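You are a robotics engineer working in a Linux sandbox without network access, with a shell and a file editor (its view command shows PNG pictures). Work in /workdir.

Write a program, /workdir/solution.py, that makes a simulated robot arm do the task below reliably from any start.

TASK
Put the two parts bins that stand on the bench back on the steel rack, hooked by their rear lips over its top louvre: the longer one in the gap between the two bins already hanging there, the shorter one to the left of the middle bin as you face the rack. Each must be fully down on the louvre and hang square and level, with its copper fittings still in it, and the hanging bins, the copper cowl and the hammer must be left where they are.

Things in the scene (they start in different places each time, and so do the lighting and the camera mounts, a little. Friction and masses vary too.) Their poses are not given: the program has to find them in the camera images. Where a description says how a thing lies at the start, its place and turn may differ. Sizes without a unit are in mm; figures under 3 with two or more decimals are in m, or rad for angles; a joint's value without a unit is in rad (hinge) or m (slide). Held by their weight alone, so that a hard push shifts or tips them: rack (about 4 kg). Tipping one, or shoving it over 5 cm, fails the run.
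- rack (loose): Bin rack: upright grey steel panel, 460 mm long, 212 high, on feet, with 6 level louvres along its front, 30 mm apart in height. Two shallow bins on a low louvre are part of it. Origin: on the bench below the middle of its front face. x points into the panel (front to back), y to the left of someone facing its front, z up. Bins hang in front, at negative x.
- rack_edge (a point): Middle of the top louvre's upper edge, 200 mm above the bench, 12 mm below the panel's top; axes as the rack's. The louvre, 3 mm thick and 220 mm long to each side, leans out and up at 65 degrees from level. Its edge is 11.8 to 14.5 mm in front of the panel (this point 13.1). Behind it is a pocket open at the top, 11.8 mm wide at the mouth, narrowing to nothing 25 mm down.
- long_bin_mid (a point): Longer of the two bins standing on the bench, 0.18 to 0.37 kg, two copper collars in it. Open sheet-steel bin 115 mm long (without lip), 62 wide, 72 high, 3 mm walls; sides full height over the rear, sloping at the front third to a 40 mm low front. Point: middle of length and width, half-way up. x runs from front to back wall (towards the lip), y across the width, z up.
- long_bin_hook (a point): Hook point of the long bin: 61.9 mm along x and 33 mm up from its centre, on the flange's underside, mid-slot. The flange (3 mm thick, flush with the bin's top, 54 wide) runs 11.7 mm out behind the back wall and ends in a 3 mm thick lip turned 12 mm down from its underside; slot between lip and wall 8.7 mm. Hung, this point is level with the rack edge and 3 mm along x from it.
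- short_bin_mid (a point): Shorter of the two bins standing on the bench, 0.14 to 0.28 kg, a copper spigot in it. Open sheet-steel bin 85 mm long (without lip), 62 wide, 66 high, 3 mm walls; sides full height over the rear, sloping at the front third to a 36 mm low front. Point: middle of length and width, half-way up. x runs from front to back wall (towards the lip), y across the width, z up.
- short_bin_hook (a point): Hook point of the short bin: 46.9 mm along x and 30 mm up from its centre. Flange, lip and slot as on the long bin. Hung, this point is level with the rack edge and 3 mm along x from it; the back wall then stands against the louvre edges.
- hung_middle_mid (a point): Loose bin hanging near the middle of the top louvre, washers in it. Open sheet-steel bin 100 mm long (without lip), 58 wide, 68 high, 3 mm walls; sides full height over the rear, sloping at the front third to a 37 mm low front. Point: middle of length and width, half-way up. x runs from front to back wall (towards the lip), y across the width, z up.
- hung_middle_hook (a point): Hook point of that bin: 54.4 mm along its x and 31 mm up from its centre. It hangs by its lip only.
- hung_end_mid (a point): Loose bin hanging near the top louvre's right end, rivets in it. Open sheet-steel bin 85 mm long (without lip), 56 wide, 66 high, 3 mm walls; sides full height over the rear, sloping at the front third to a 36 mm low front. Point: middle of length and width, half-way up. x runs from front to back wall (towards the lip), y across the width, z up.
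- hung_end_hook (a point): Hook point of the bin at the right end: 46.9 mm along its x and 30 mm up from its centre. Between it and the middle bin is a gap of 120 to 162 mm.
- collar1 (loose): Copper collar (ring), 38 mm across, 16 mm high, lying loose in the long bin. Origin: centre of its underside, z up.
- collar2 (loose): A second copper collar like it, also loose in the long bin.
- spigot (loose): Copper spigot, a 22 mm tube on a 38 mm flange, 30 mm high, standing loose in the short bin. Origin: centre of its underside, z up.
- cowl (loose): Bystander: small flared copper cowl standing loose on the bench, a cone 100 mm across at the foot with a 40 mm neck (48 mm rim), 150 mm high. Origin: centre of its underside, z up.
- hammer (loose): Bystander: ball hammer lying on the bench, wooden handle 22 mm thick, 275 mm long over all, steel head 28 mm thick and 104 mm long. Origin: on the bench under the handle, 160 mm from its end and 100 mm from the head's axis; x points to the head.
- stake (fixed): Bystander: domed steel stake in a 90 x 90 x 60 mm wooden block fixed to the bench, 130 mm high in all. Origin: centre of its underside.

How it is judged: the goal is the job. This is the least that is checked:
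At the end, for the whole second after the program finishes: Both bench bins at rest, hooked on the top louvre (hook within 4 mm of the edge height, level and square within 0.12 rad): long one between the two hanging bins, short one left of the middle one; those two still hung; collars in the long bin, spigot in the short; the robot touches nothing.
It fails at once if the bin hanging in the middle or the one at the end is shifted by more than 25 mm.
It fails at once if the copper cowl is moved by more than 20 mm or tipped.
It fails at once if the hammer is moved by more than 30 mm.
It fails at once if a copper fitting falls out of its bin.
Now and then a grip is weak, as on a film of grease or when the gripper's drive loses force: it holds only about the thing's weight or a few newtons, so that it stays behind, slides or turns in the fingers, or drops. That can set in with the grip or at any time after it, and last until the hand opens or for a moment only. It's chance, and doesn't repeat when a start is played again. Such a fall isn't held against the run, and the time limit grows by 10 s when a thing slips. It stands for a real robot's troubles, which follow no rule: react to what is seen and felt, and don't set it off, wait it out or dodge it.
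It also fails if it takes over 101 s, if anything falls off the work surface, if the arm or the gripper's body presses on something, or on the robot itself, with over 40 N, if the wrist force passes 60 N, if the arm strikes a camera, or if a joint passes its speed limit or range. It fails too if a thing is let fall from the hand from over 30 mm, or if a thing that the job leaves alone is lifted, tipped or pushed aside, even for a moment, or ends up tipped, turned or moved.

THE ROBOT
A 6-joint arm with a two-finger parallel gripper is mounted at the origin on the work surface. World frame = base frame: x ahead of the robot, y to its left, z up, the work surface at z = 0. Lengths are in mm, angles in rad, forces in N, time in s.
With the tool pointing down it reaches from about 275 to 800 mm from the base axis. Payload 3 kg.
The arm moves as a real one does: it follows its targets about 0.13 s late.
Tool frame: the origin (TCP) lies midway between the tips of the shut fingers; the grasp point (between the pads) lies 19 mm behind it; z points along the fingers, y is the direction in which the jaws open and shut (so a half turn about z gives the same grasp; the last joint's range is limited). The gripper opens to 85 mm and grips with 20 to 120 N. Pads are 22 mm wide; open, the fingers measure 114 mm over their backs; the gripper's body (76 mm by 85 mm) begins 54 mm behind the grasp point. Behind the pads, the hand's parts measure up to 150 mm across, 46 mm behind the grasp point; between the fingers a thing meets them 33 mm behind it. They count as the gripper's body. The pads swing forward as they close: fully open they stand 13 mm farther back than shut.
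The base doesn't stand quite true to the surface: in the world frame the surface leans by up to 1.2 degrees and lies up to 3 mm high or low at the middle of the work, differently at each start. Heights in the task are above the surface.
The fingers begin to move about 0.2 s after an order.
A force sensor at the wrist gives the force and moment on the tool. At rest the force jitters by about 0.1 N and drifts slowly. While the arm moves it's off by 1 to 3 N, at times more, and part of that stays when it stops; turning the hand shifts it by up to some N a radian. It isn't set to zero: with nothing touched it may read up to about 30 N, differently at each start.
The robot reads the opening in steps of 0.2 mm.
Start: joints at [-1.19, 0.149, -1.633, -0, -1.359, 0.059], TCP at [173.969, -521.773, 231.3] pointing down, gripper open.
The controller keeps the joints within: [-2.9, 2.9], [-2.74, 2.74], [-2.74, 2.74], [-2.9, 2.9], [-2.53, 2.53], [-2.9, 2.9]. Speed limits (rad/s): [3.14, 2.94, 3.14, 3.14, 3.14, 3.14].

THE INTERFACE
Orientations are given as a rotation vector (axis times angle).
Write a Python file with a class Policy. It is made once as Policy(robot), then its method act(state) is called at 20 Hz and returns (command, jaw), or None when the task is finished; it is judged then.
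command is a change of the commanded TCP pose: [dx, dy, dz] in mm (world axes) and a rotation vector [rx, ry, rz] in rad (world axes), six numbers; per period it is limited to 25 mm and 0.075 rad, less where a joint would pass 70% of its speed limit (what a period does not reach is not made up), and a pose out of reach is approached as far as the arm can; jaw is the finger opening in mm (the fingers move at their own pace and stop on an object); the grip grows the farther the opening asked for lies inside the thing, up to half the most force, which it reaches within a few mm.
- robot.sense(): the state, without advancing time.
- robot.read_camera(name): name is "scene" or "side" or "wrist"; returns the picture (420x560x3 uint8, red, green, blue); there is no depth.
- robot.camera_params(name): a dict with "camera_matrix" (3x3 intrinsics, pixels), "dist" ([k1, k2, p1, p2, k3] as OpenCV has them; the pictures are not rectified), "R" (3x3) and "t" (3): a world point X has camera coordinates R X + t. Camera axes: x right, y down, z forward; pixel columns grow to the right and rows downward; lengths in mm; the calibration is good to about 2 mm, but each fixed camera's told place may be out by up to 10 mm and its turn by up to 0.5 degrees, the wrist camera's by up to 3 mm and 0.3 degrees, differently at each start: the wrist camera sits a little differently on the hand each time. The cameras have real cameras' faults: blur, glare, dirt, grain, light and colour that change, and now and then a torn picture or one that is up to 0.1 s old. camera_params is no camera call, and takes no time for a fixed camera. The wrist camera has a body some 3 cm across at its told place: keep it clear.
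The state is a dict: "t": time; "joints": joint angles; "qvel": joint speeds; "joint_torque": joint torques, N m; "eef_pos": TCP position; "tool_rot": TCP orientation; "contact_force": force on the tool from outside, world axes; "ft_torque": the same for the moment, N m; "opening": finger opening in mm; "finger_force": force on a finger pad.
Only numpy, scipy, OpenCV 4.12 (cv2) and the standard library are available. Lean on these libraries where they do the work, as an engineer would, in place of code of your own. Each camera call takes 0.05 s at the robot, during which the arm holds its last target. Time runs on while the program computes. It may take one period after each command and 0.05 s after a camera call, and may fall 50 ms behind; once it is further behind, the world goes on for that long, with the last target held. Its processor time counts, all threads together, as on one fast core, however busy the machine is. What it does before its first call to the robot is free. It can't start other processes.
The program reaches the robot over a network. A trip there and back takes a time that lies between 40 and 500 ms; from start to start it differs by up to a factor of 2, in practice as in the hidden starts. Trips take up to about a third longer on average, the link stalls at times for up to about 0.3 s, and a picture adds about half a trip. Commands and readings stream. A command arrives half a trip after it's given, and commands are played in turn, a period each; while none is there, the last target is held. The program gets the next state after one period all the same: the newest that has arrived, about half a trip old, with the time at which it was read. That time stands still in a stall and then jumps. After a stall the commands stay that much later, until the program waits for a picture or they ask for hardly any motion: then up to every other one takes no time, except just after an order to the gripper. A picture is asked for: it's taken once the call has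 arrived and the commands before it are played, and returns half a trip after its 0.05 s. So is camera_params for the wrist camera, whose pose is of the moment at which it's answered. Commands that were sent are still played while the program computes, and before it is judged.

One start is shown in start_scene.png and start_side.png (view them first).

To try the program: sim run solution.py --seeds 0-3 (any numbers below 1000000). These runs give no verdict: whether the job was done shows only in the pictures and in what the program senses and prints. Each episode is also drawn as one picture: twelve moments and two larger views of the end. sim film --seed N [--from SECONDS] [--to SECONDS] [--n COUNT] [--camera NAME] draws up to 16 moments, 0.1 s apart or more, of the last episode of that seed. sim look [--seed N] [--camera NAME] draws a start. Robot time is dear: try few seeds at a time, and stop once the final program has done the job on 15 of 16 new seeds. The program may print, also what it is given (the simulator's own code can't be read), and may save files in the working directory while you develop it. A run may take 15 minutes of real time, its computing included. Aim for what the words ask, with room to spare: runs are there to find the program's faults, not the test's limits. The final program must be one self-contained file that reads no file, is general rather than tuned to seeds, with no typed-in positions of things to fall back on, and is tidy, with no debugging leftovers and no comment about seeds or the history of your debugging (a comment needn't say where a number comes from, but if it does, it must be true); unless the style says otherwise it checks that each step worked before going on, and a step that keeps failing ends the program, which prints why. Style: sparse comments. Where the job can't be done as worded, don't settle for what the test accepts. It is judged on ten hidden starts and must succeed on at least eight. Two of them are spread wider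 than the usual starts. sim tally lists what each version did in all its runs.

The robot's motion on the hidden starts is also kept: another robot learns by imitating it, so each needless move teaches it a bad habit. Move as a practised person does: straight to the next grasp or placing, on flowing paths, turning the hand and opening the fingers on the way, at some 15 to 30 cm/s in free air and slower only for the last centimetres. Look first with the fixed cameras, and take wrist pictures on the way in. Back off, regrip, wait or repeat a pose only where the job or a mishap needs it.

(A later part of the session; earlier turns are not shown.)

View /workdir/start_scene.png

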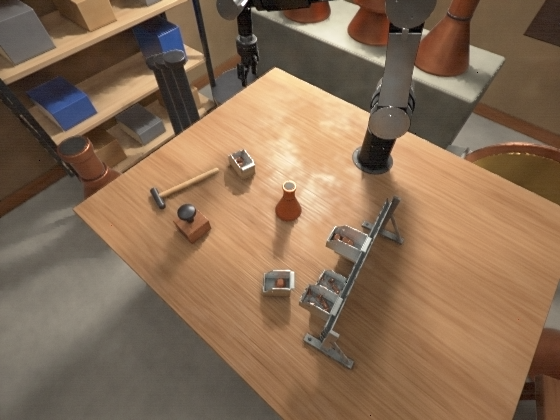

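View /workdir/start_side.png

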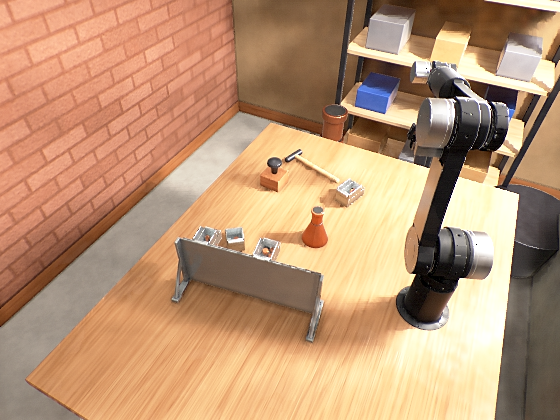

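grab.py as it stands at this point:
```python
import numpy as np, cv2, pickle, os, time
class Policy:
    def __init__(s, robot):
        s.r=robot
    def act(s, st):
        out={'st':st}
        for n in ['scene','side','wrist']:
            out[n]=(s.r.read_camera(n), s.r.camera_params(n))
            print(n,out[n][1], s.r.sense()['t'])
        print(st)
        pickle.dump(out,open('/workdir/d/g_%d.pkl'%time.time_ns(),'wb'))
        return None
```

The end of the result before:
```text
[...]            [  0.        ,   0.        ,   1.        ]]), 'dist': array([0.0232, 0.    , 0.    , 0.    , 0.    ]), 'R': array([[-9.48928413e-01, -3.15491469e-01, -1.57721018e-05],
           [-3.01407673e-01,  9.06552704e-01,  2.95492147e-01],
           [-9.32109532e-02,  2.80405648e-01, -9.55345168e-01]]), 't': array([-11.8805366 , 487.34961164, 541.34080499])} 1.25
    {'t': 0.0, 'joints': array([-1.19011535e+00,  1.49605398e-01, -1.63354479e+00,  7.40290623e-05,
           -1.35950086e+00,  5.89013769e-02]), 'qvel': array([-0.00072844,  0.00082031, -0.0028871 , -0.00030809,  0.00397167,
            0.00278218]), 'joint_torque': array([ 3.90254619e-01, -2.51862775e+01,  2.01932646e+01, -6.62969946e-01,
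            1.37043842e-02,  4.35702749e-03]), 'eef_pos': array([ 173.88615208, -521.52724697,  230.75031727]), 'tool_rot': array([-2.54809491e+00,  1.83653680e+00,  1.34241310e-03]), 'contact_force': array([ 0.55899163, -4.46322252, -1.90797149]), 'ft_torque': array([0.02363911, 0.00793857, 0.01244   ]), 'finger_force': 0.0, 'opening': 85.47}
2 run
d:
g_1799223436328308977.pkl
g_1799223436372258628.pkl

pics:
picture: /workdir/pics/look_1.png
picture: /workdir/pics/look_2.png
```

```bash
cd /workdir; for s in 3 4 5 6 7 8 9 10; do sim look --seed $s; done; ls pics; python3 -c "
import cv2,glob
for f in sorted(glob.glob('pics/*')): print(f,cv2.imread(f).shape)"
```

View /workdir/pics/look_2.png

View /workdir/pics/look_1.png

```text
picture: /workdir/pics/look_3.png
picture: /workdir/pics/look_4.png
picture: /workdir/pics/look_5.png
picture: /workdir/pics/look_6.png
picture: /workdir/pics/look_7.png
picture: /workdir/pics/look_8.png
picture: /workdir/pics/look_9.png
picture: /workdir/pics/look_10.png
look_1.png
look_10.png
look_2.png
look_3.png
look_4.png
look_5.png
look_6.png
look_7.png
look_8.png
look_9.png
pics/look_1.png (420, 560, 3)
pics/look_10.png (420, 560, 3)
pics/look_2.png (420, 560, 3)
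pics/look_3.png (420, 560, 3)
pics/look_4.png (420, 560, 3)
pics/look_5.png (420, 560, 3)
pics/look_6.png (420, 560, 3)
pics/look_7.png (420, 560, 3)
pics/look_8.png (420, 560, 3)
pics/look_9.png (420, 560, 3)
```

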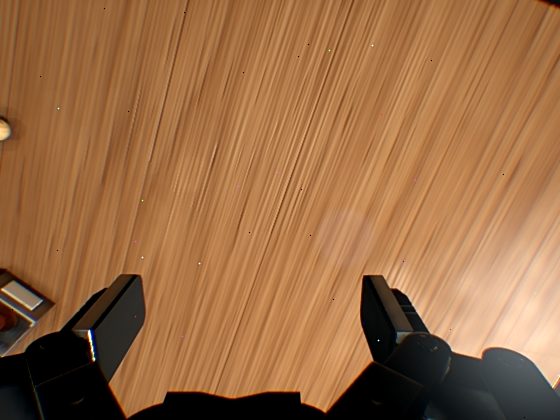

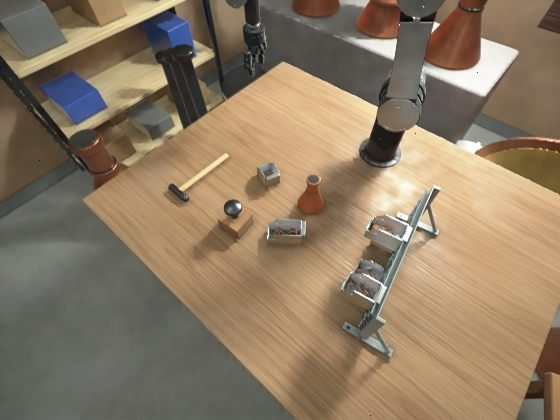

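```bash
cd /workdir; python3 -c "
import cv2,numpy as np
ims=[cv2.resize(cv2.imread(f'pics/look_{i}.png')[100:400,100:500],None,fx=1.25,fy=1.25,interpolation=cv2.INTER_CUBIC) for i in [1,3,4,5,6,7,8,9,10]]
cv2.imwrite('v.png',np.vstack([np.hstack(ims[i*3:i*3+3]) for i in range(3)]))
a=cv2.imread('start_scene.png')[130:380,210:420]
b=cv2.imread('start_side.png')[130:380,160:370]
cv2.imwrite('v2.png',cv2.resize(np.hstack([a,b]),None,fx=4,fy=4,interpolation=cv2.INTER_CUBIC))
"
```

View /workdir/v.png

View /workdir/v2.png

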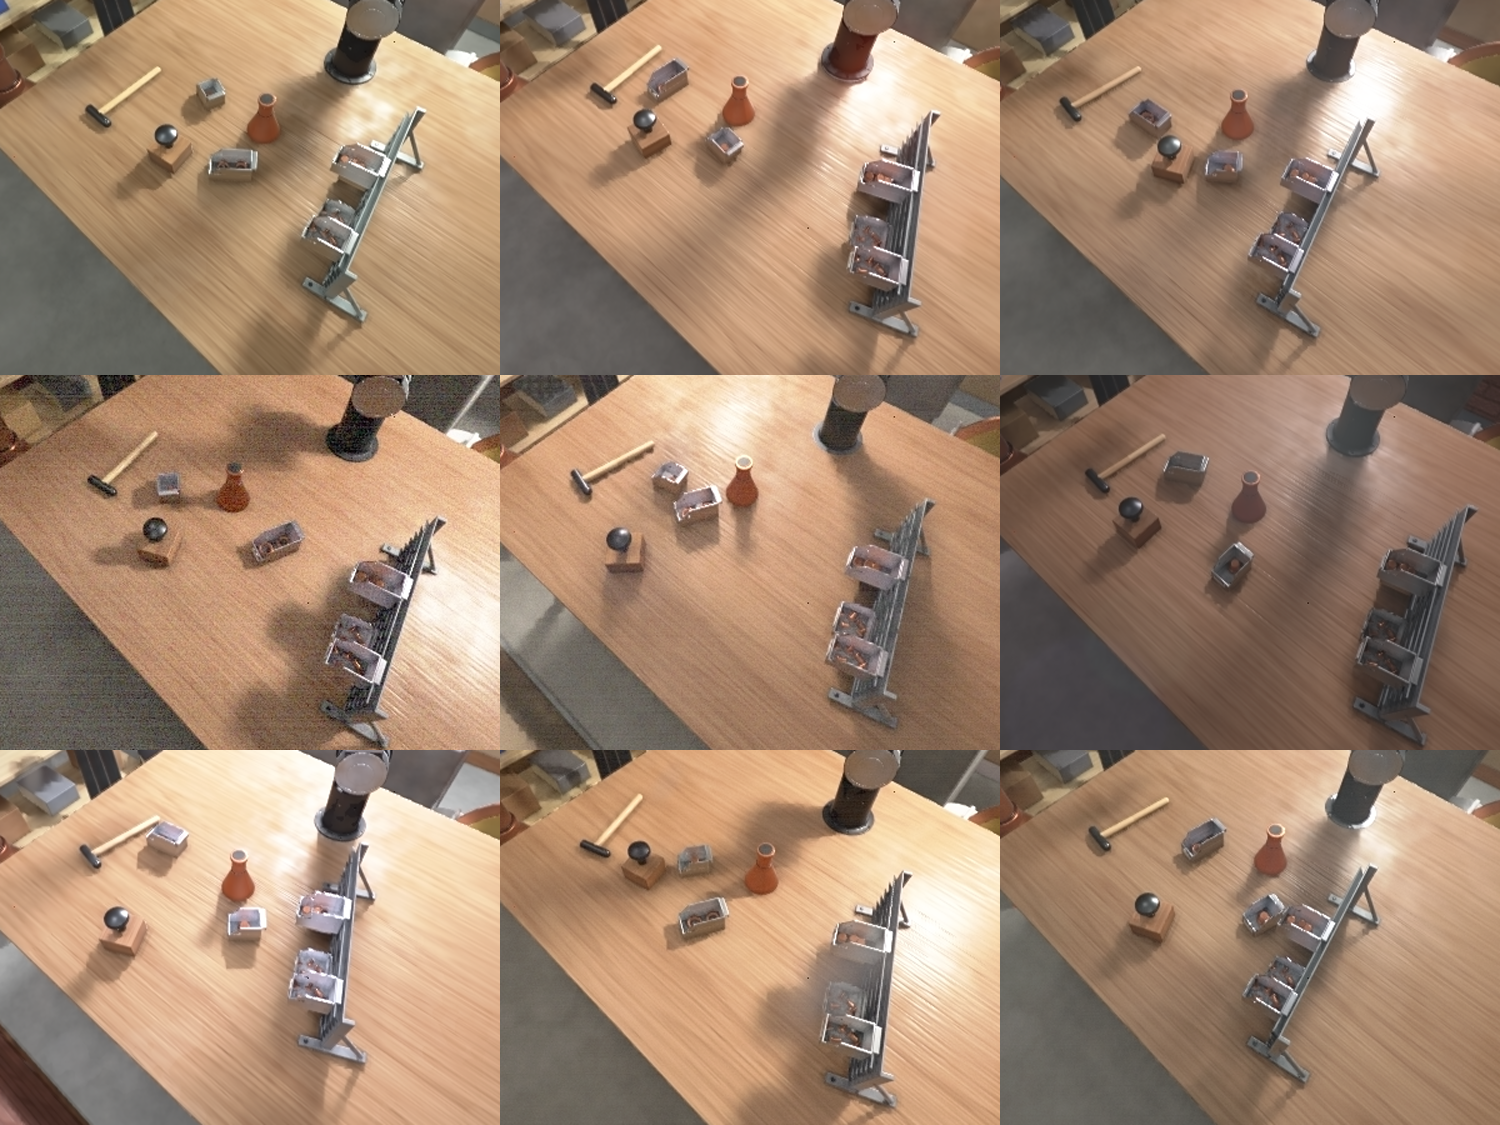

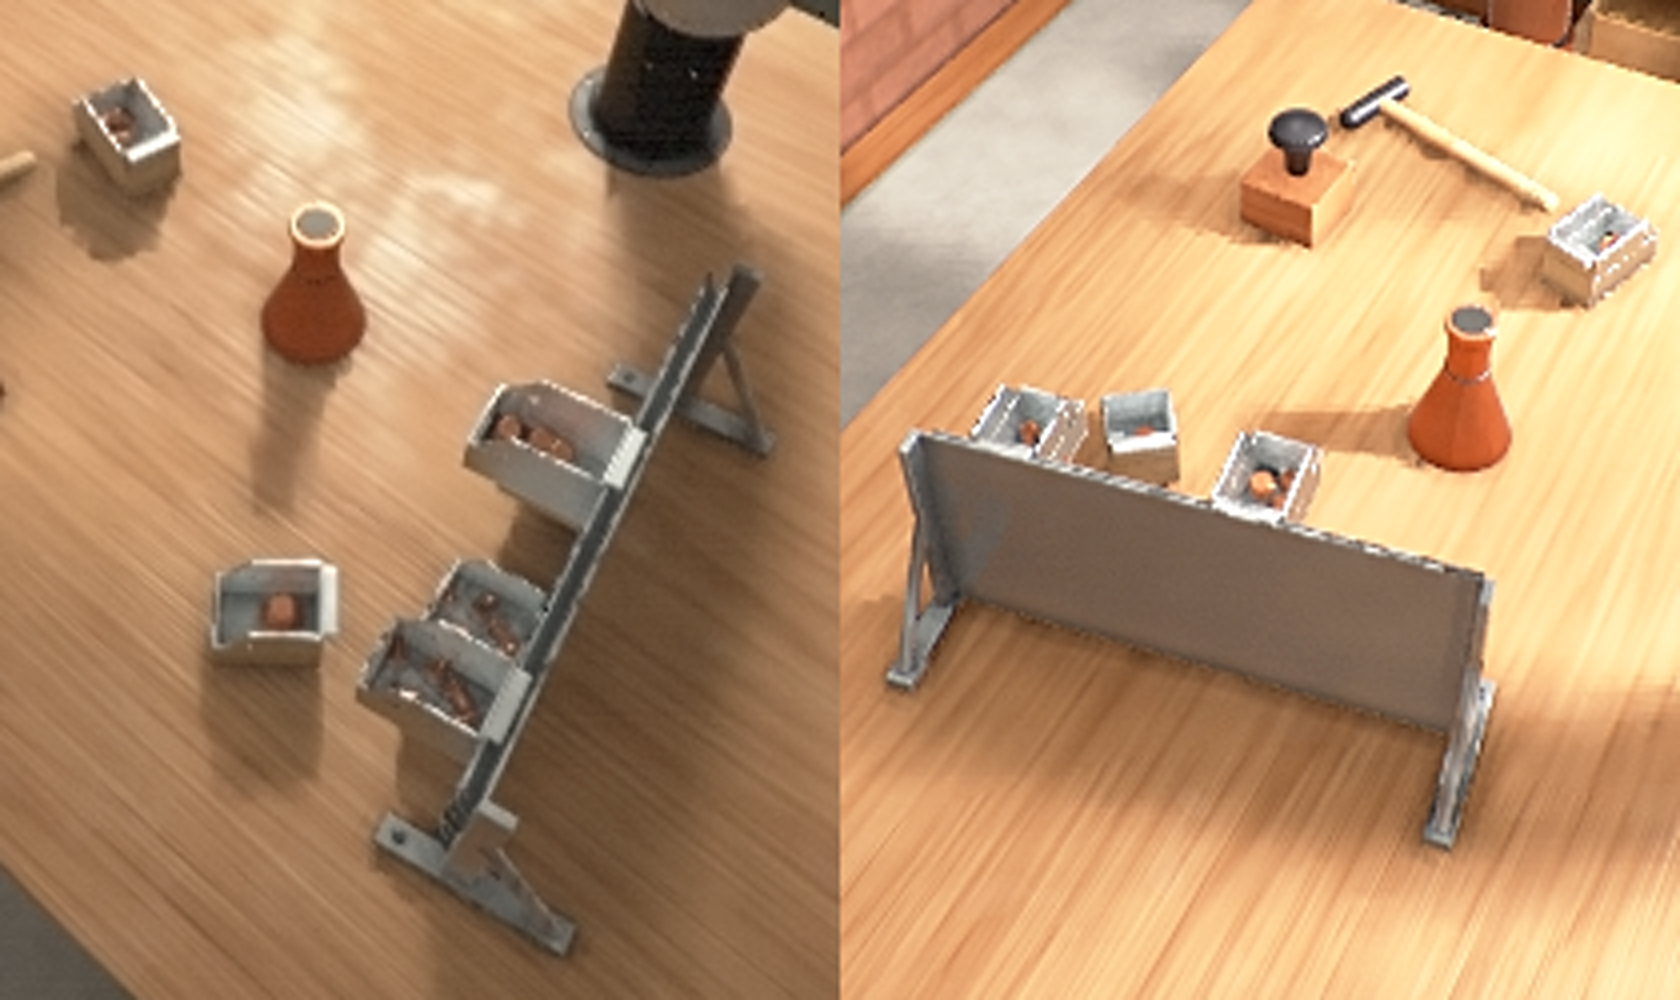

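```bash
cd /workdir; rm d/*; cat > grab.py <<'E'
import numpy as np, cv2, pickle, os, time
class Policy:
    def __init__(s, robot):
        s.r=robot
    def act(s, st):
        out={'st':st}
        for n in ['scene','side']:
            out[n]=(s.r.read_camera(n), s.r.camera_params(n))
        f='/workdir/d/g_%d.pkl'%time.time_ns()
        print(f, s.r.sense()['t'])
        pickle.dump(out,open(f,'wb'))
        return None
E
sim run grab.py --seeds 0-23 > grab.log; python3 - <<'E'
import re,os
t=open('grab.log').read()
for s,f,tt in re.findall(r'seed (\d+):.*?(/workdir/d/\S+) (\S+)',t,re.S):
    os.rename(f,f'd/f{s}.pkl'); print(s,tt,end='; ')
E
tail -5 grab.log; ls pics
cat > ortho.py <<'E'
import pickle,cv2,numpy as np
def ortho(im,p,z,res=3):
    xs=np.arange(150,900,res);ys=np.arange(-550,450,res)
    X,Y=np.meshgrid(xs,ys,indexing='ij')
    P=np.stack([X,Y,np.full(X.shape,z)],-1)@p['R'].T+p['t']
    u=P@p['camera_matrix'].T;u=(u[...,:2]/u[...,2:]).astype('f4')
    return cv2.remap(im,u[...,0],u[...,1],cv2.INTER_CUBIC)
if __name__=='__main__':
  for cam in ['scene','side']:
    ims=[]
    for s in range(24):
        d=pickle.load(open(f'd/f{s}.pkl','rb'))
        o=ortho(*d[cam],60)[...,::-1].copy();cv2.putText(o,str(s),(5,20),0,.7,(255,0,0),2);ims.append(o)
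    cv2.imwrite(f'v_{cam}.png',np.vstack([np.hstack(ims[i*5:i*5+5]) for i in range(4)]))
E
python3 ortho.py
```

View /workdir/v_scene.png

View /workdir/v_side.png

```text
0 0.6417; 1 0.6667; 2 0.6417; 3 0.55; 4 0.8417; 5 0.9083; 6 0.85; 7 0.7083; 8 0.95; 9 0.7083; 10 0.7667; 11 0.9167; 12 0.5833; 13 0.7833; 14 0.7; 15 0.7; 16 0.575; 17 0.8083; 18 0.7583; 19 0.925; 20 0.775; 21 0.5583; 22 0.825; 23 0.5917; seed 23: ran (1.99 s)
  peaks (forces smoothed over 0.04 s; joint_speed as a share of its limit): {'wrist_N': 0.02, 'joint_speed': 0.0}
  printed:
    /workdir/d/g_1799223573445862181.pkl 0.5917
24 run
look_1.png
look_10.png
look_2.png
look_3.png
look_4.png
look_5.png
look_6.png
look_7.png
look_8.png
look_9.png
```

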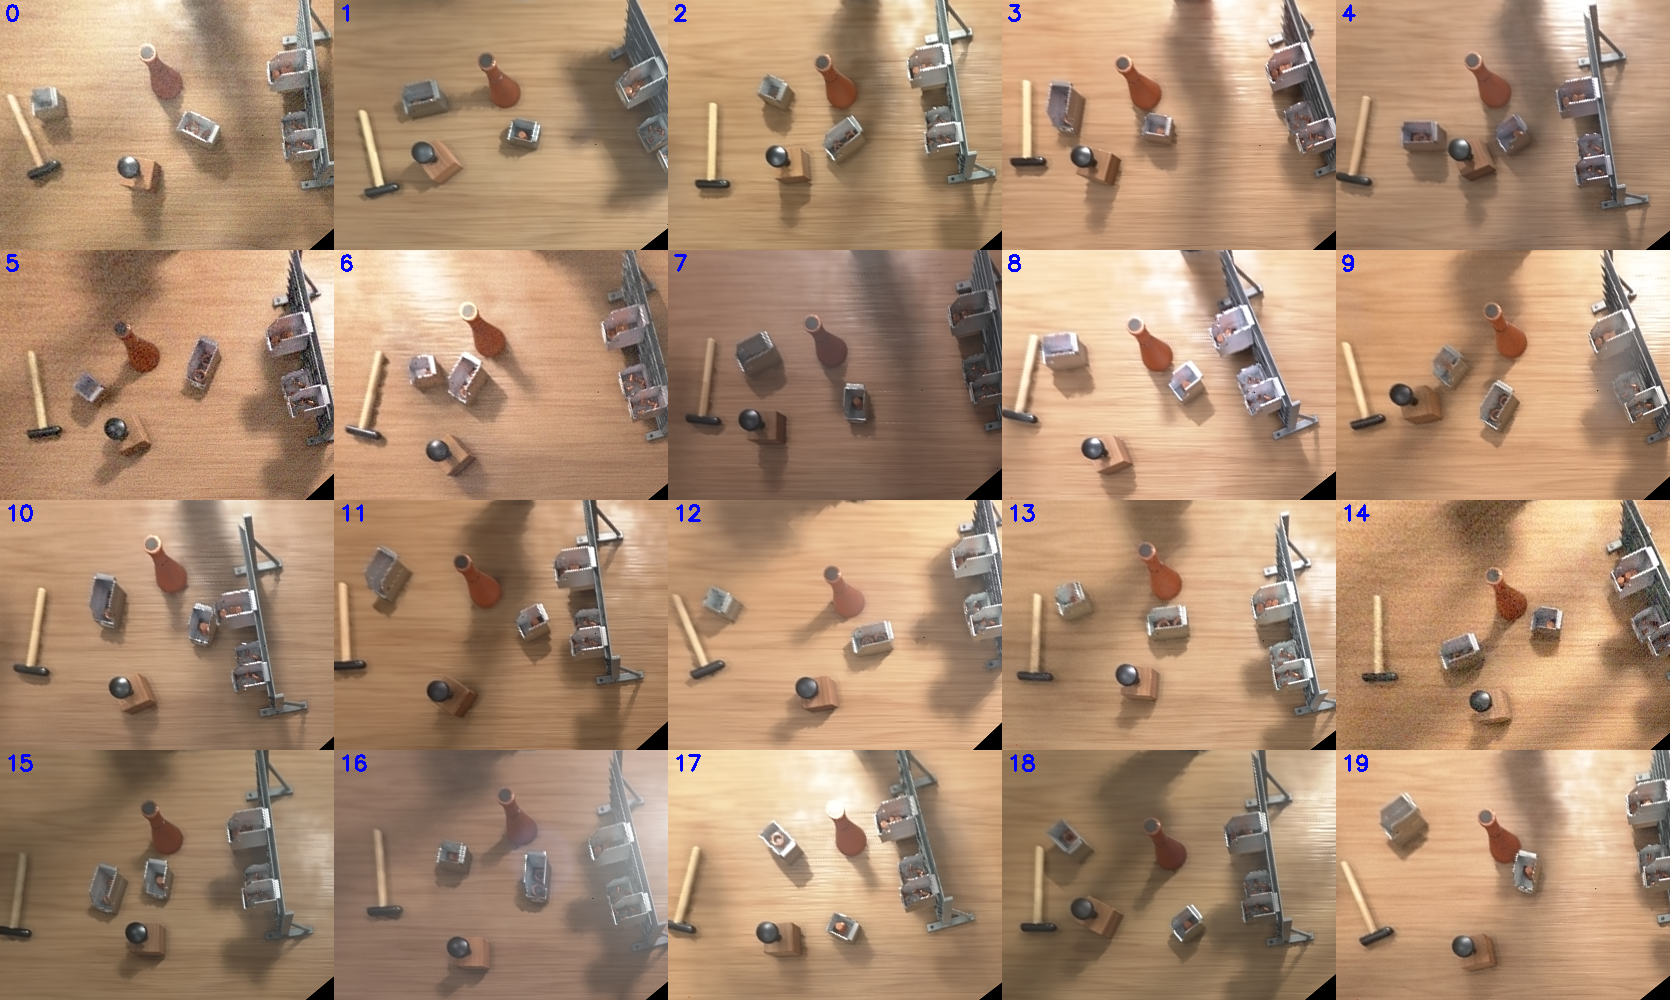

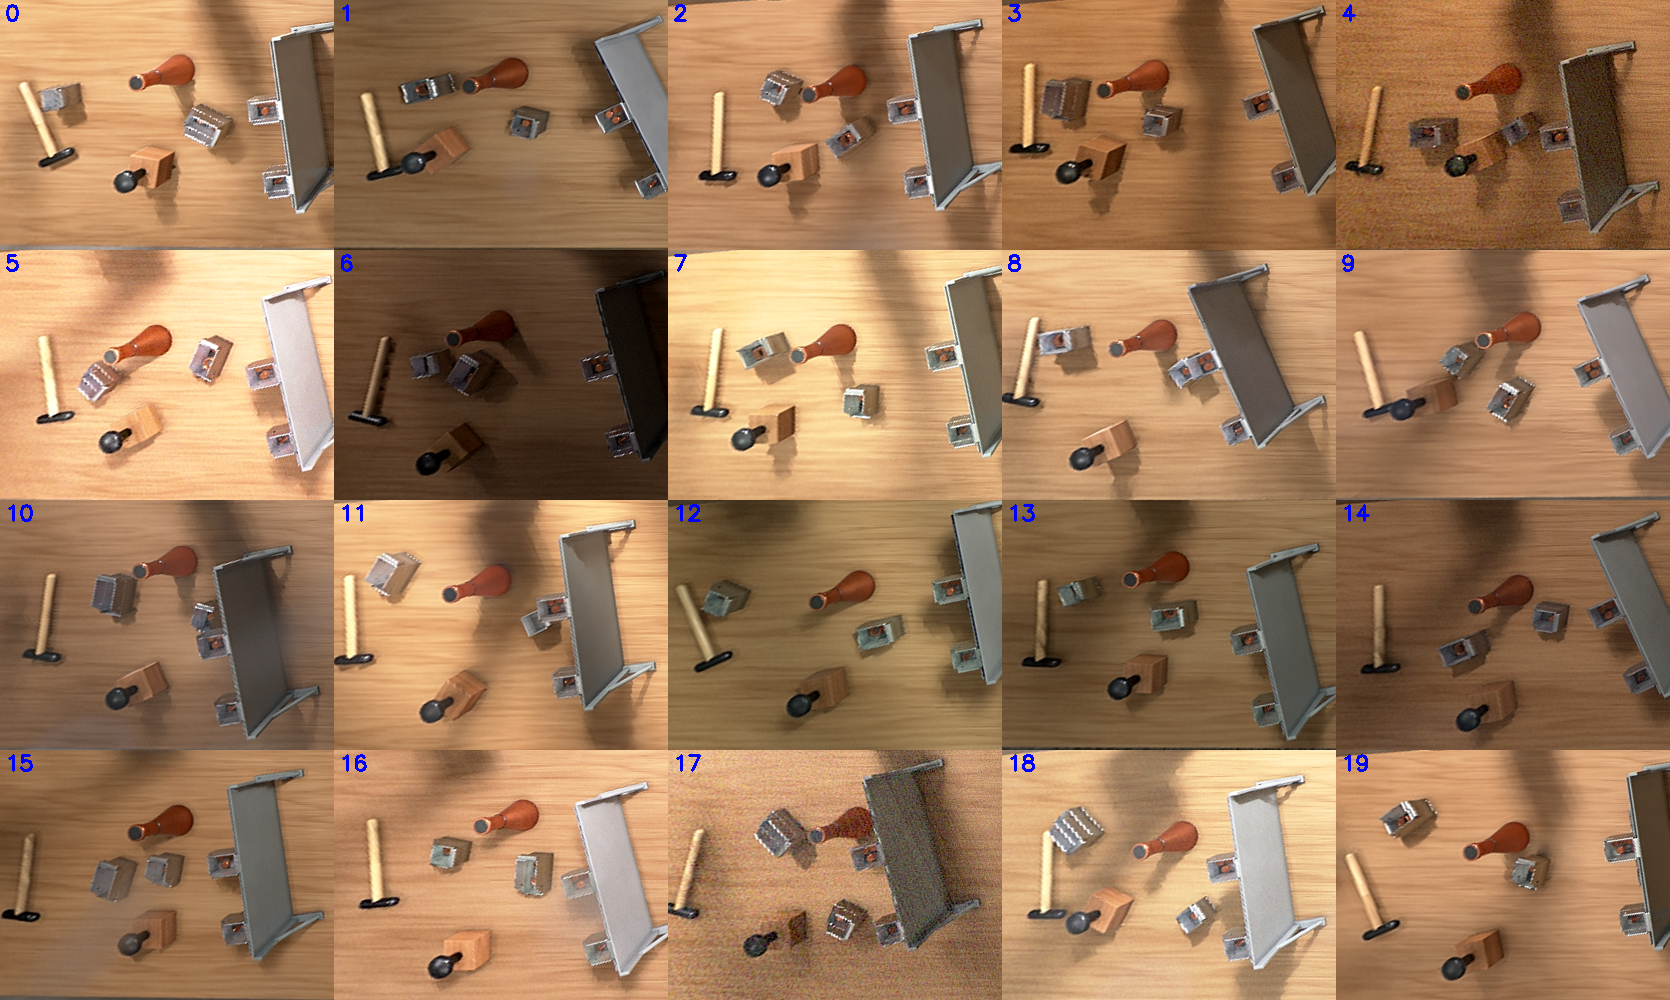

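```bash
cd /workdir; cat > explore.py <<'E'
import numpy as np, cv2, pickle
from scipy.spatial.transform import Rotation as Ro
def tool(yaw,tilt):
    return Ro.from_euler('z',yaw)*Ro.from_euler('y',-tilt)*Ro.from_euler('x',np.pi)
class Policy:
    def __init__(s, robot):
        s.r=robot; s.g=s.main(); s.log=[]
    def act(s, st):
        s.st=st; s.log.append(st)
        return next(s.g,None)
    def go(s,p,yaw,tilt,T):
        a=s.c.copy(); b=np.r_[p,np.radians([yaw,tilt])]; n=int(T*20)
        for i in range(1,n+1):
            u=i/n; u=u*u*(3-2*u); c=a+(b-a)*u
            yield np.r_[c[:3]-s.c[:3],(tool(*c[3:])*tool(*s.c[3:]).inv()).as_rotvec()],s.jaw
            s.c=c
    def main(s):
        s.jaw=85
        R=Ro.from_rotvec(s.st['tool_rot']).as_matrix()
        s.c=np.r_[s.st['eef_pos'],np.arctan2(R[1,0],R[0,0]),0]
        out=[]
        for p,y,t,T in [((500,-100,300),90,0,3.2),((545,-30,170),125,0,1.2),((545,-30,120),125,15,.8),((520,150,330),95,15,1.6),((560,240,270),95,15,1),((560,250,240),95,0,1),((370,230,260),95,15,1.5),((450,300,420),95,0,1.5),((450,420,380),95,-15,1.5)]:
            yield from s.go(p,y,t,T)
            im=s.r.read_camera('wrist'); st=s.r.sense(); cp=s.r.camera_params('wrist'); st2=s.r.sense()
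            print(st['t'],st['eef_pos']-p,st2['t'],st2['eef_pos']-p,st2['joints'].round(2),st2['contact_force'].round(1))
            out.append((im,st,cp,st2))
        pickle.dump((out,s.log),open('/workdir/d/ex.pkl','wb'))
E
sim run explore.py --seeds 2; python3 -c "
import pickle,cv2,numpy as np
o,l=pickle.load(open('d/ex.pkl','rb'))
ims=[x[0][...,::-1] for x in o]
cv2.imwrite('v.png',np.vstack([np.hstack(ims[i*3:i*3+3]) for i in range(3)]))"
```

View /workdir/v.png

```text
seed 2: ran (20.54 s)
  peaks (forces smoothed over 0.04 s; joint_speed as a share of its limit): {'wrist_N': 0.88, 'joint_speed': 0.26}
  printed:
    3.575 [-0.68363205 -0.41595109  0.52301761] 3.7833 [-0.2245399  -0.30651999  0.46507549] [-0.13  0.02 -1.64  0.   -1.49 -1.71] [-3.3  0.4 -6. ]
    5.4583 [ 0.2062161  -0.17273678  1.15519722] 5.6667 [ 0.221356   -0.13812555  0.71718172] [ 0.    0.18 -1.72  0.   -1.24 -2.18] [-3.9 -0.7 -6.4]
    6.9 [-0.28545625 -0.07561052 -0.44391597] 7.1167 [-0.18973145  0.03366082 -0.02752873] [-0.11  0.38 -1.59  0.2  -1.35 -2.35] [-3.4 -0.8 -5.9]
    9.1 [ 0.27325225 -1.92402564 -0.57414816] 9.325 [-0.05025641 -0.40708742 -0.10716958] [ 0.18  0.07 -1.52  0.26 -1.53 -1.48] [-3.  -0.2 -6.2]
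    10.7917 [-0.26878789 -0.18871492  0.17295783] 11.0333 [-0.04151767 -0.13823194  0.29287352] [ 0.32  0.24 -1.45  0.26 -1.4  -1.37] [-2.9 -0.3 -6.2]
    12.4 [0.51875235 0.49499473 0.38202495] 12.625 [0.25799844 0.01172371 0.49602543] [ 0.47  0.31 -1.43 -0.   -1.41 -1.19] [-3.2  0.2 -6.2]
    14.5083 [0.67676237 1.05412831 1.1952069 ] 14.7583 [0.74987638 0.06219484 0.70138209] [ 0.45 -0.25 -1.96  0.25 -1.35 -1.25] [-3.1  0.2 -6.2]
    16.6583 [ 0.09393092 -1.26623163  0.45926399] 16.925 [-0.16968635 -0.57936698  0.6272237 ] [ 0.65  0.11 -1.3   0.   -1.73 -1.01] [-3.8  0.2 -6.5]
    18.8333 [-0.05478698 -0.12996141  0.06129587] 19.15 [-0.05746712 -0.24665448  0.23501382] [ 0.9   0.46 -0.99 -0.19 -1.87 -0.8 ] [-3.4  0.8 -6.7]
seed 2 drawn, picture: /workdir/pics/film_27_2.png
1 run
```

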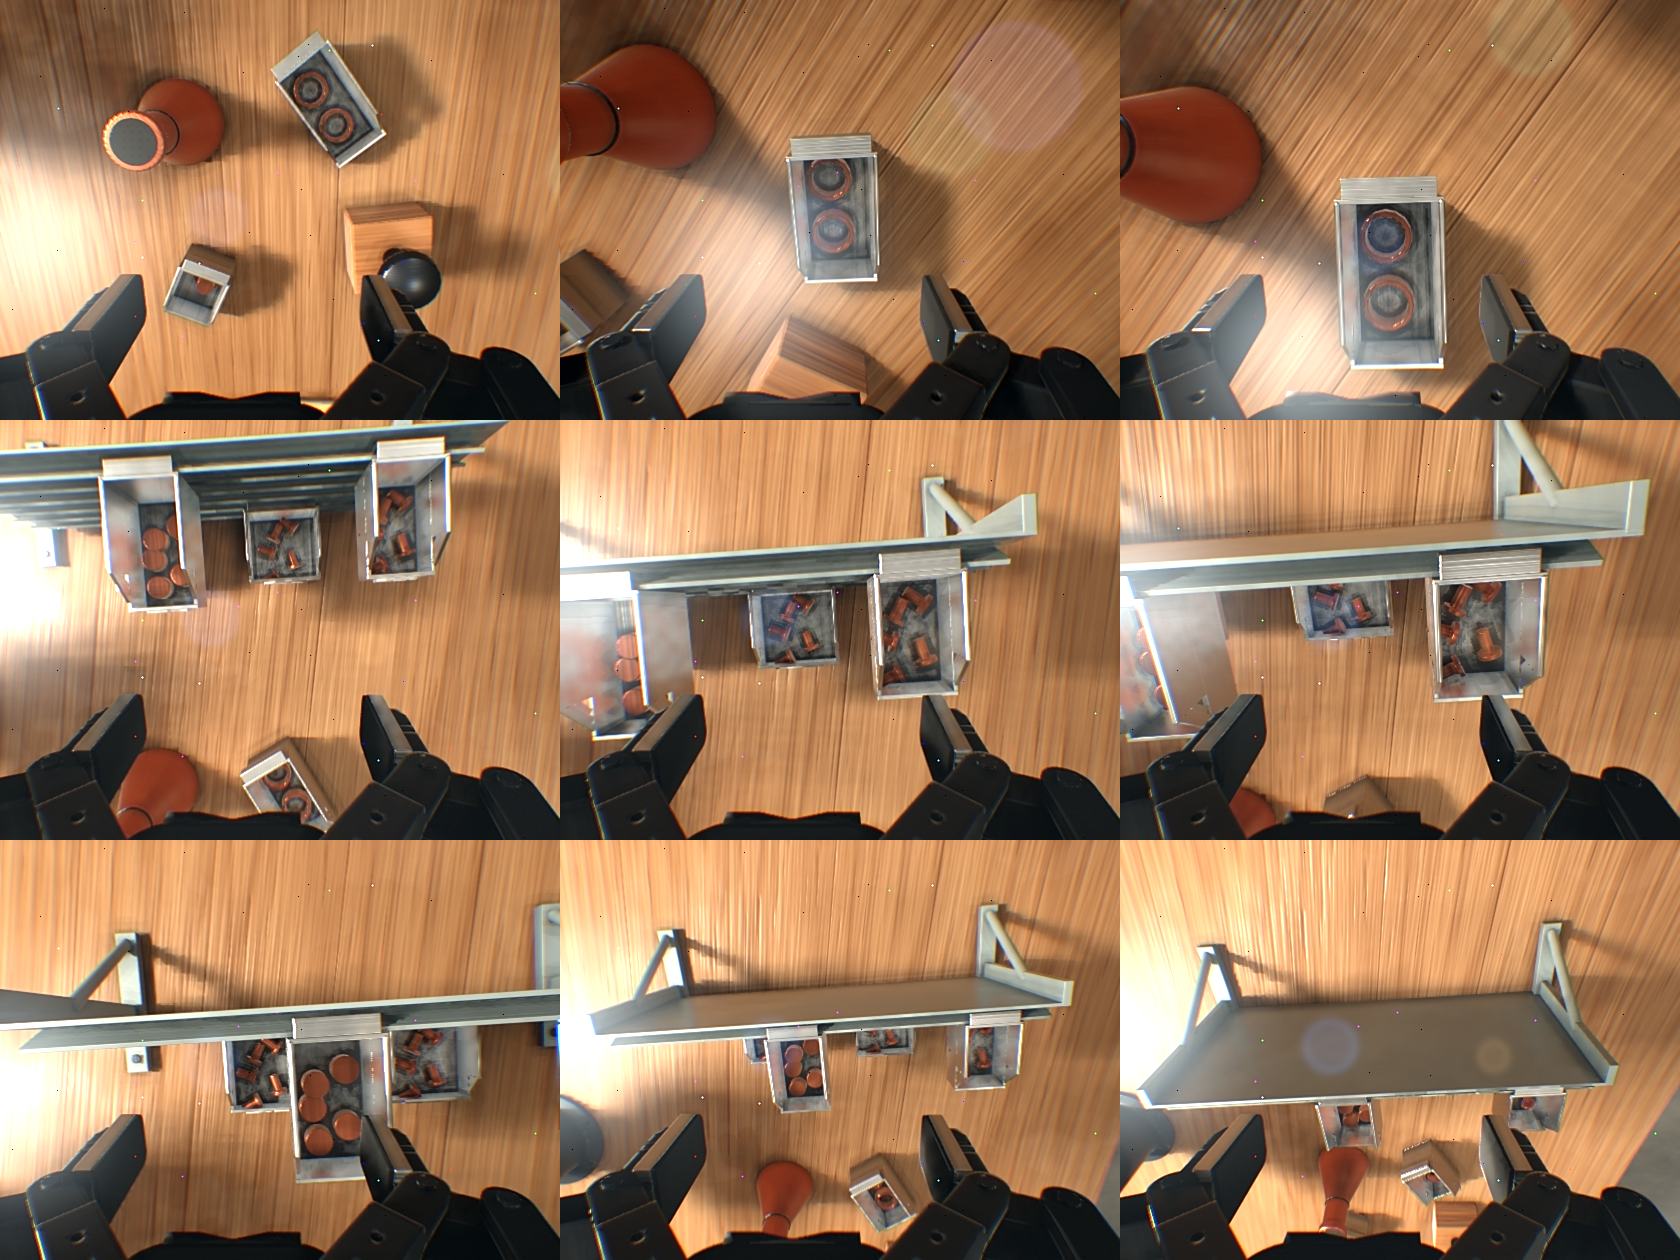

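```bash
cd /workdir; python3 -c "
import pickle,cv2,numpy as np
o,l=pickle.load(open('d/ex.pkl','rb'))
ims=[x[0][...,::-1] for x in o]
z=lambda a,f:cv2.resize(a,None,fx=f,fy=f,interpolation=cv2.INTER_CUBIC)
cv2.imwrite('v.png',np.hstack([z(ims[2][160:390,190:350],4),z(ims[5][60:290,290:550],4)]))
cv2.imwrite('v2.png',np.vstack([z(ims[3][0:200],3),z(ims[7][50:280],3)]))
R=None
from scipy.spatial.transform import Rotation as Ro
for im,st,cp,s2 in o:
  T=Ro.from_rotvec(s2['tool_rot']).as_matrix()
  print((T.T@(-cp['R'].T@cp['t']-s2['eef_pos'])).round(2),Ro.from_matrix(T.T@cp['R'].T).as_rotvec().round(4))
"
```

View /workdir/v.png

View /workdir/v2.png

View /workdir/pics/film_27_2.png

```text
[  75.64   12.41 -142.49] [-0.2345 -0.2347  1.5588]
[  75.64   12.41 -142.49] [-0.2345 -0.2347  1.5588]
[  75.64   12.41 -142.48] [-0.2345 -0.2347  1.5588]
[  75.6    12.42 -142.47] [-0.2345 -0.2348  1.5589]
[  75.64   12.41 -142.48] [-0.2345 -0.2347  1.5588]
[  75.64   12.41 -142.48] [-0.2345 -0.2347  1.5588]
[  75.64   12.41 -142.49] [-0.2345 -0.2347  1.5588]
[  75.47   12.39 -142.4 ] [-0.2343 -0.2349  1.559 ]
[  75.64   12.41 -142.48] [-0.2345 -0.2347  1.5588]
```

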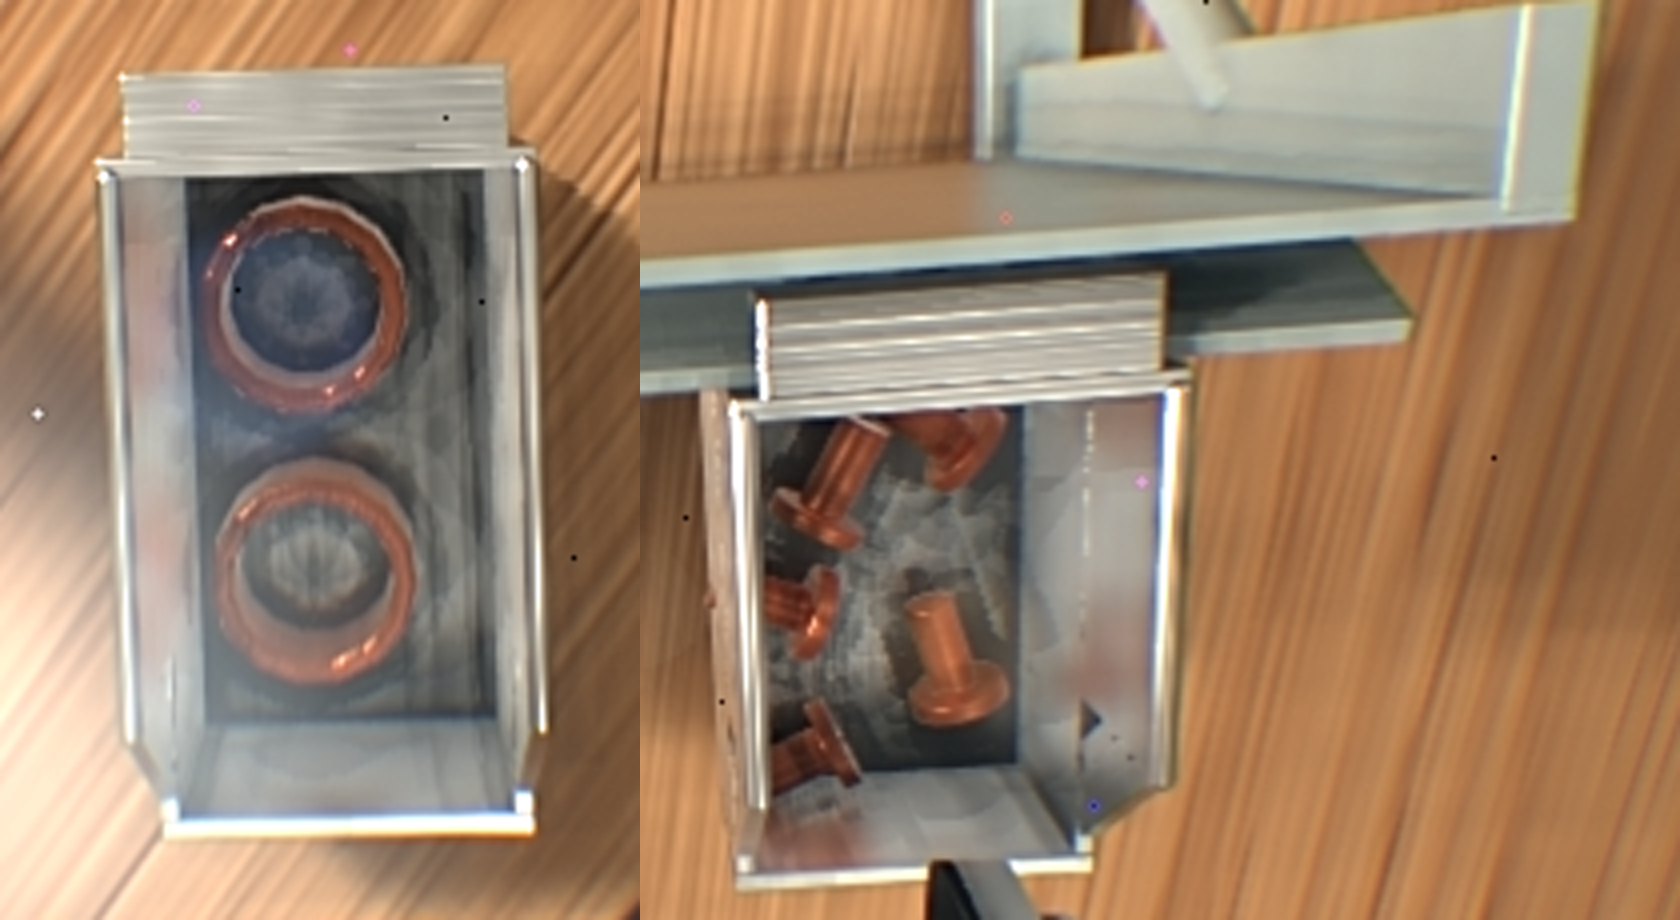

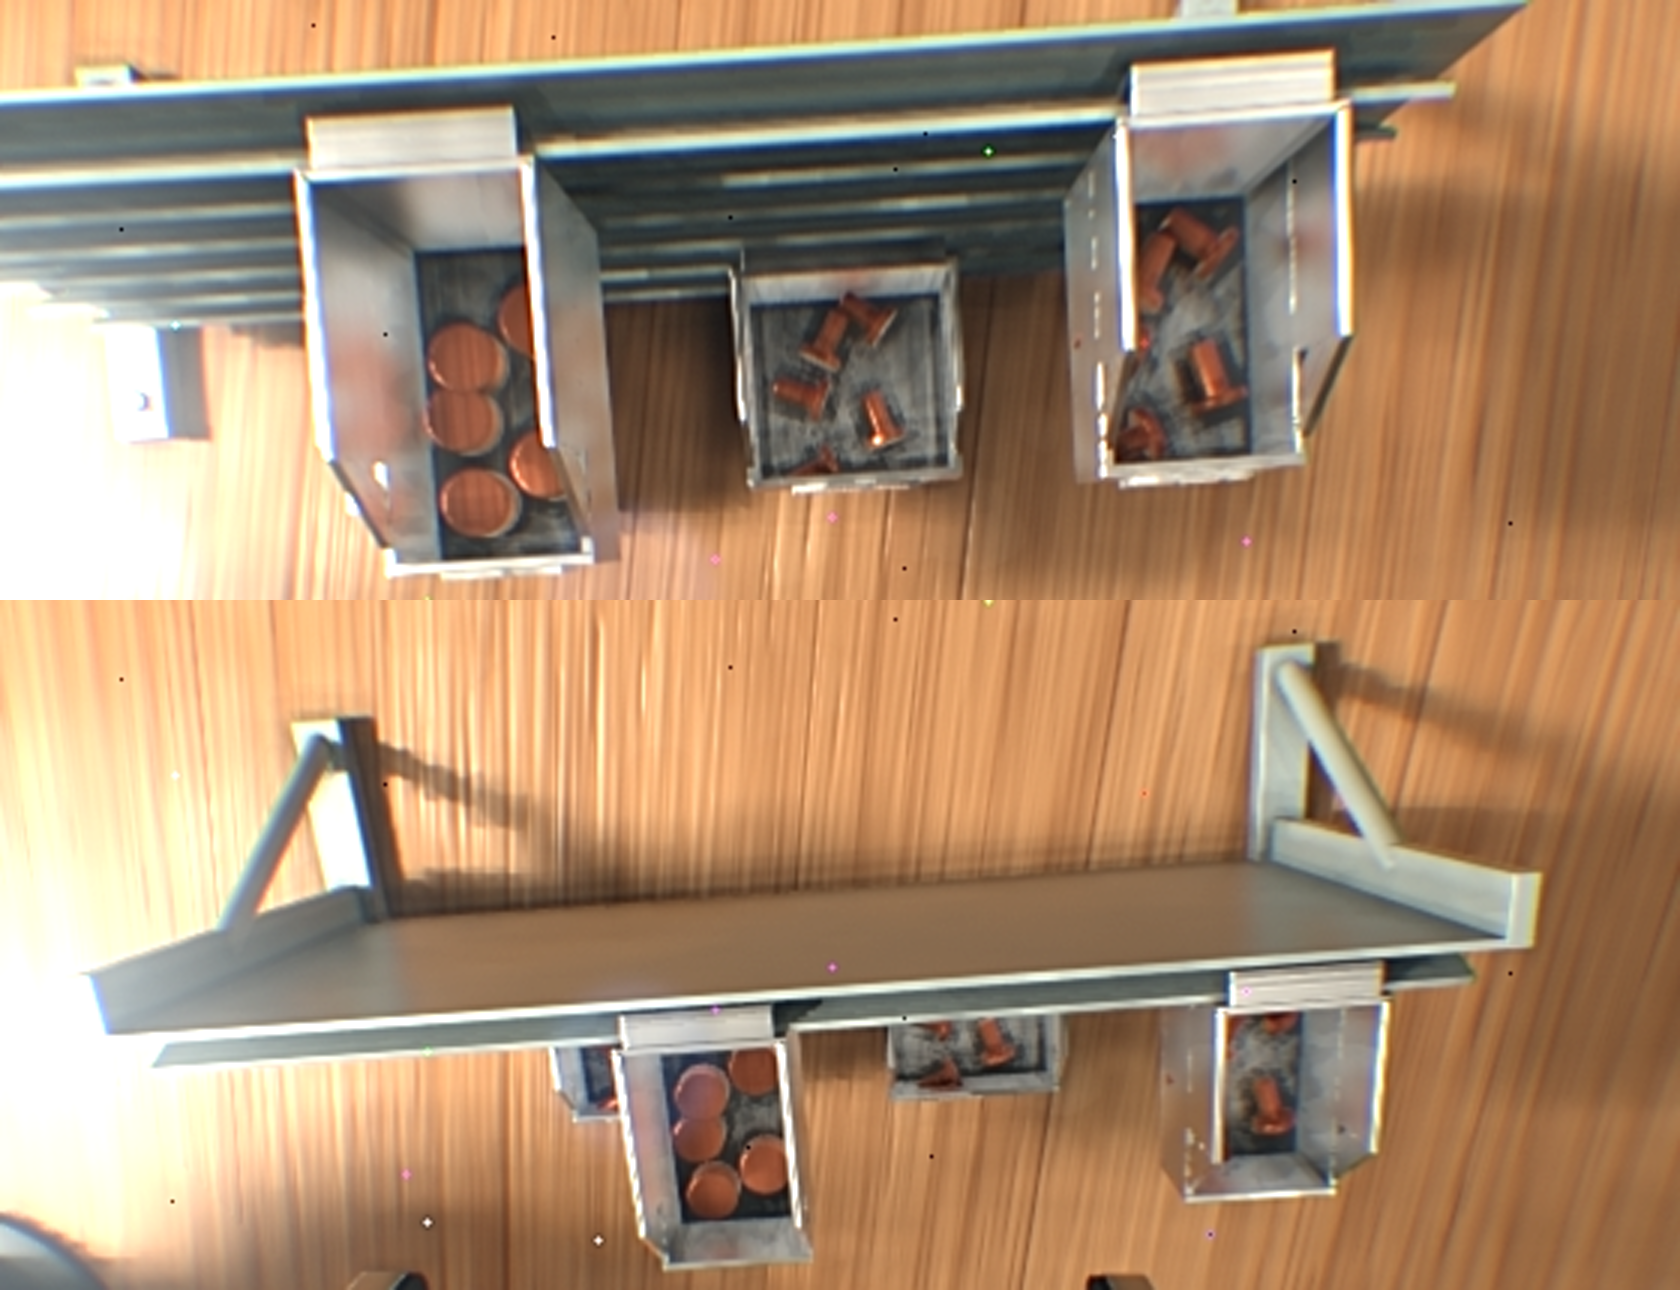

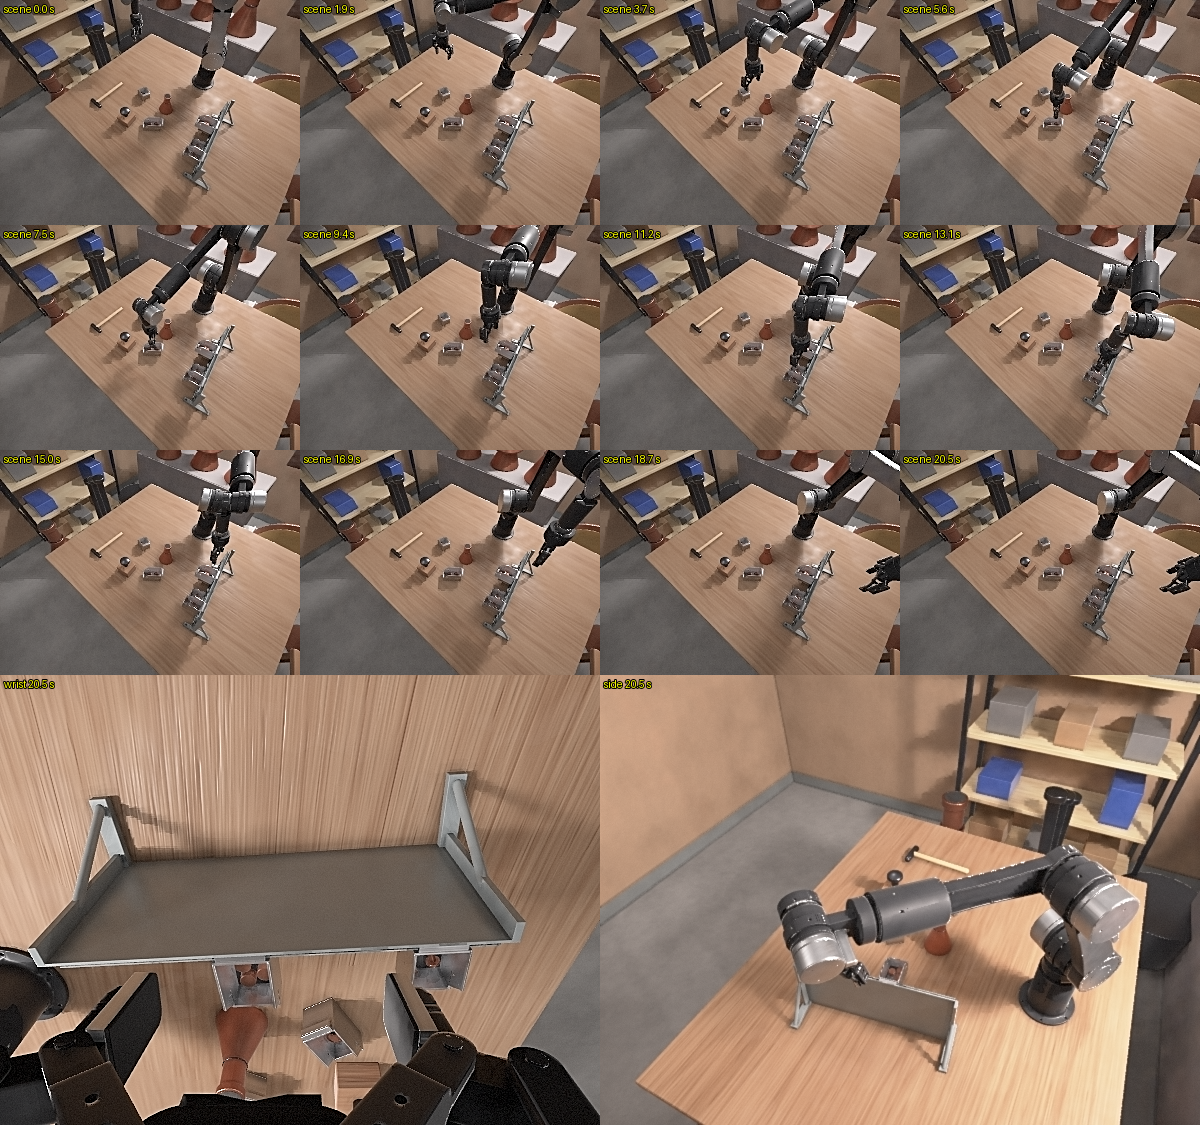

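```bash
cd /workdir; cat > meas.py <<'E'
import pickle,cv2,numpy as np
o,l=pickle.load(open('d/ex.pkl','rb'))
def bp(i,u,v,z):
    cp=o[i][2];d=cv2.undistortPoints(np.array([[[u,v]]],float),cp['camera_matrix'],cp['dist'])[0,0]
    d=cp['R'].T@np.r_[d,1];c=-cp['R'].T@cp['t'];return c+d*(z-c[2])/d[2]
f7=lambda u,v,z:bp(7,(u-1)/3,(v-601)/3+50,z)
f3=lambda u,v,z:bp(3,(u-1)/3,(v-1)/3,z)
f5=lambda u,v,z:bp(5,(u-641.5)/4+290,(v-1.5)/4+60,z)
a=f7(1533,945,212);b=f7(108,1033,212);print(a,b,np.linalg.norm(a-b))
O=(a+b)/2;O[2]=0;y=(b-a)/np.linalg.norm(a-b);x=np.cross(y,[0,0,1]);M=np.array([x,y,[0,0,1]])
print(O,x)
for n,p in dict(postb=f7(1538,873,212),postb2=f7(1513,874,212),postl=f7(82,975,212),fr1=f7(1258,645,8),fr2=f7(1312,643,8),fl1=f7(292,722,8),fl2=f7(340,717,8),ff=f3(113,441,8),ff2=f3(165,440,8),fb=f3(78,68,8),pb=f7(1273,820,8),pbot=f7(800,893,0),pbot8=f7(800,893,8),lo=f7(1472,980,200),lo2=f7(152,1066,200),
 c1=f5(1573,217,212),c2=f5(1598,0,212),c3=f5(1525,5,212),t1=f5(700,255,212),t2=f5(700,282,212),l1=f5(1410,318,200.6),l2=f5(1410,339,199.4),fl=f5(755,295,203),flr=f5(1165,273,203),bl=f5(730,400,203),br=f5(1192,370,203),sl=f5(1175,785,203),fr=f5(1093,870,173),fl3=f5(738,888,173),
 mid1=f3(308,118,203),mid2=f3(513,106,203),mid3=f3(328,460,203),low1=f3(750,485,70),low2=f3(960,478,70)).items(): print(n,(M@(p-O)).round(1))
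E
python3 meas.py
```

```text
[681.07997997 326.1819223  212.        ] [227.41895315 257.92008885 212.        ] 458.7679208078034
[454.24946656 292.05100557   0.        ] [-0.14879382  0.98886824  0.        ]
postb [  22.8 -228.1  212. ]
postb2 [  23.  -220.5  212. ]
postl [ 19.5 232.6 212. ]
fr1 [ 103.3 -210.8    8. ]
fr2 [ 102.4 -235.7    8. ]
fl1 [ 97.7 245.3   8. ]
fl2 [ 98.6 222.3   8. ]
ff [-39.6 246.7   8. ]
ff2 [-40.5 224.9   8. ]
fb [115.5 246.1   8. ]
pb [  22.7 -222.3    8. ]
pbot [ 1.  11.1  0. ]
pbot8 [ 2.1 10.7  8. ]
lo [ -13.4 -218.3  200. ]
lo2 [-15.2 226.  200. ]
c1 [  -0.  -223.3  212. ]
c2 [  22.5 -222.8  212. ]
c3 [  22.5 -215.2  212. ]
t1 [   2.2 -126.3  212. ]
t2 [  -0.8 -126.1  212. ]
l1 [ -11.9 -212.7  200.6]
l2 [ -14.7 -213.6  199.4]
fl [  -3.7 -133.2  203. ]
flr [  -4.2 -182.   203. ]
bl [ -16.2 -129.8  203. ]
br [ -16.1 -185.9  203. ]
sl [ -71.4 -186.7  203. ]
fr [-100.1 -186.4  173. ]
fl3 [ -99.9 -130.5  173. ]
mid1 [  6.4  66.8 203. ]
mid2 [  6.4  15.7 203. ]
mid3 [-78.6  69.2 203. ]
low1 [-80.3 -27.   70. ]
low2 [ -82.7 -105.6   70. ]
```

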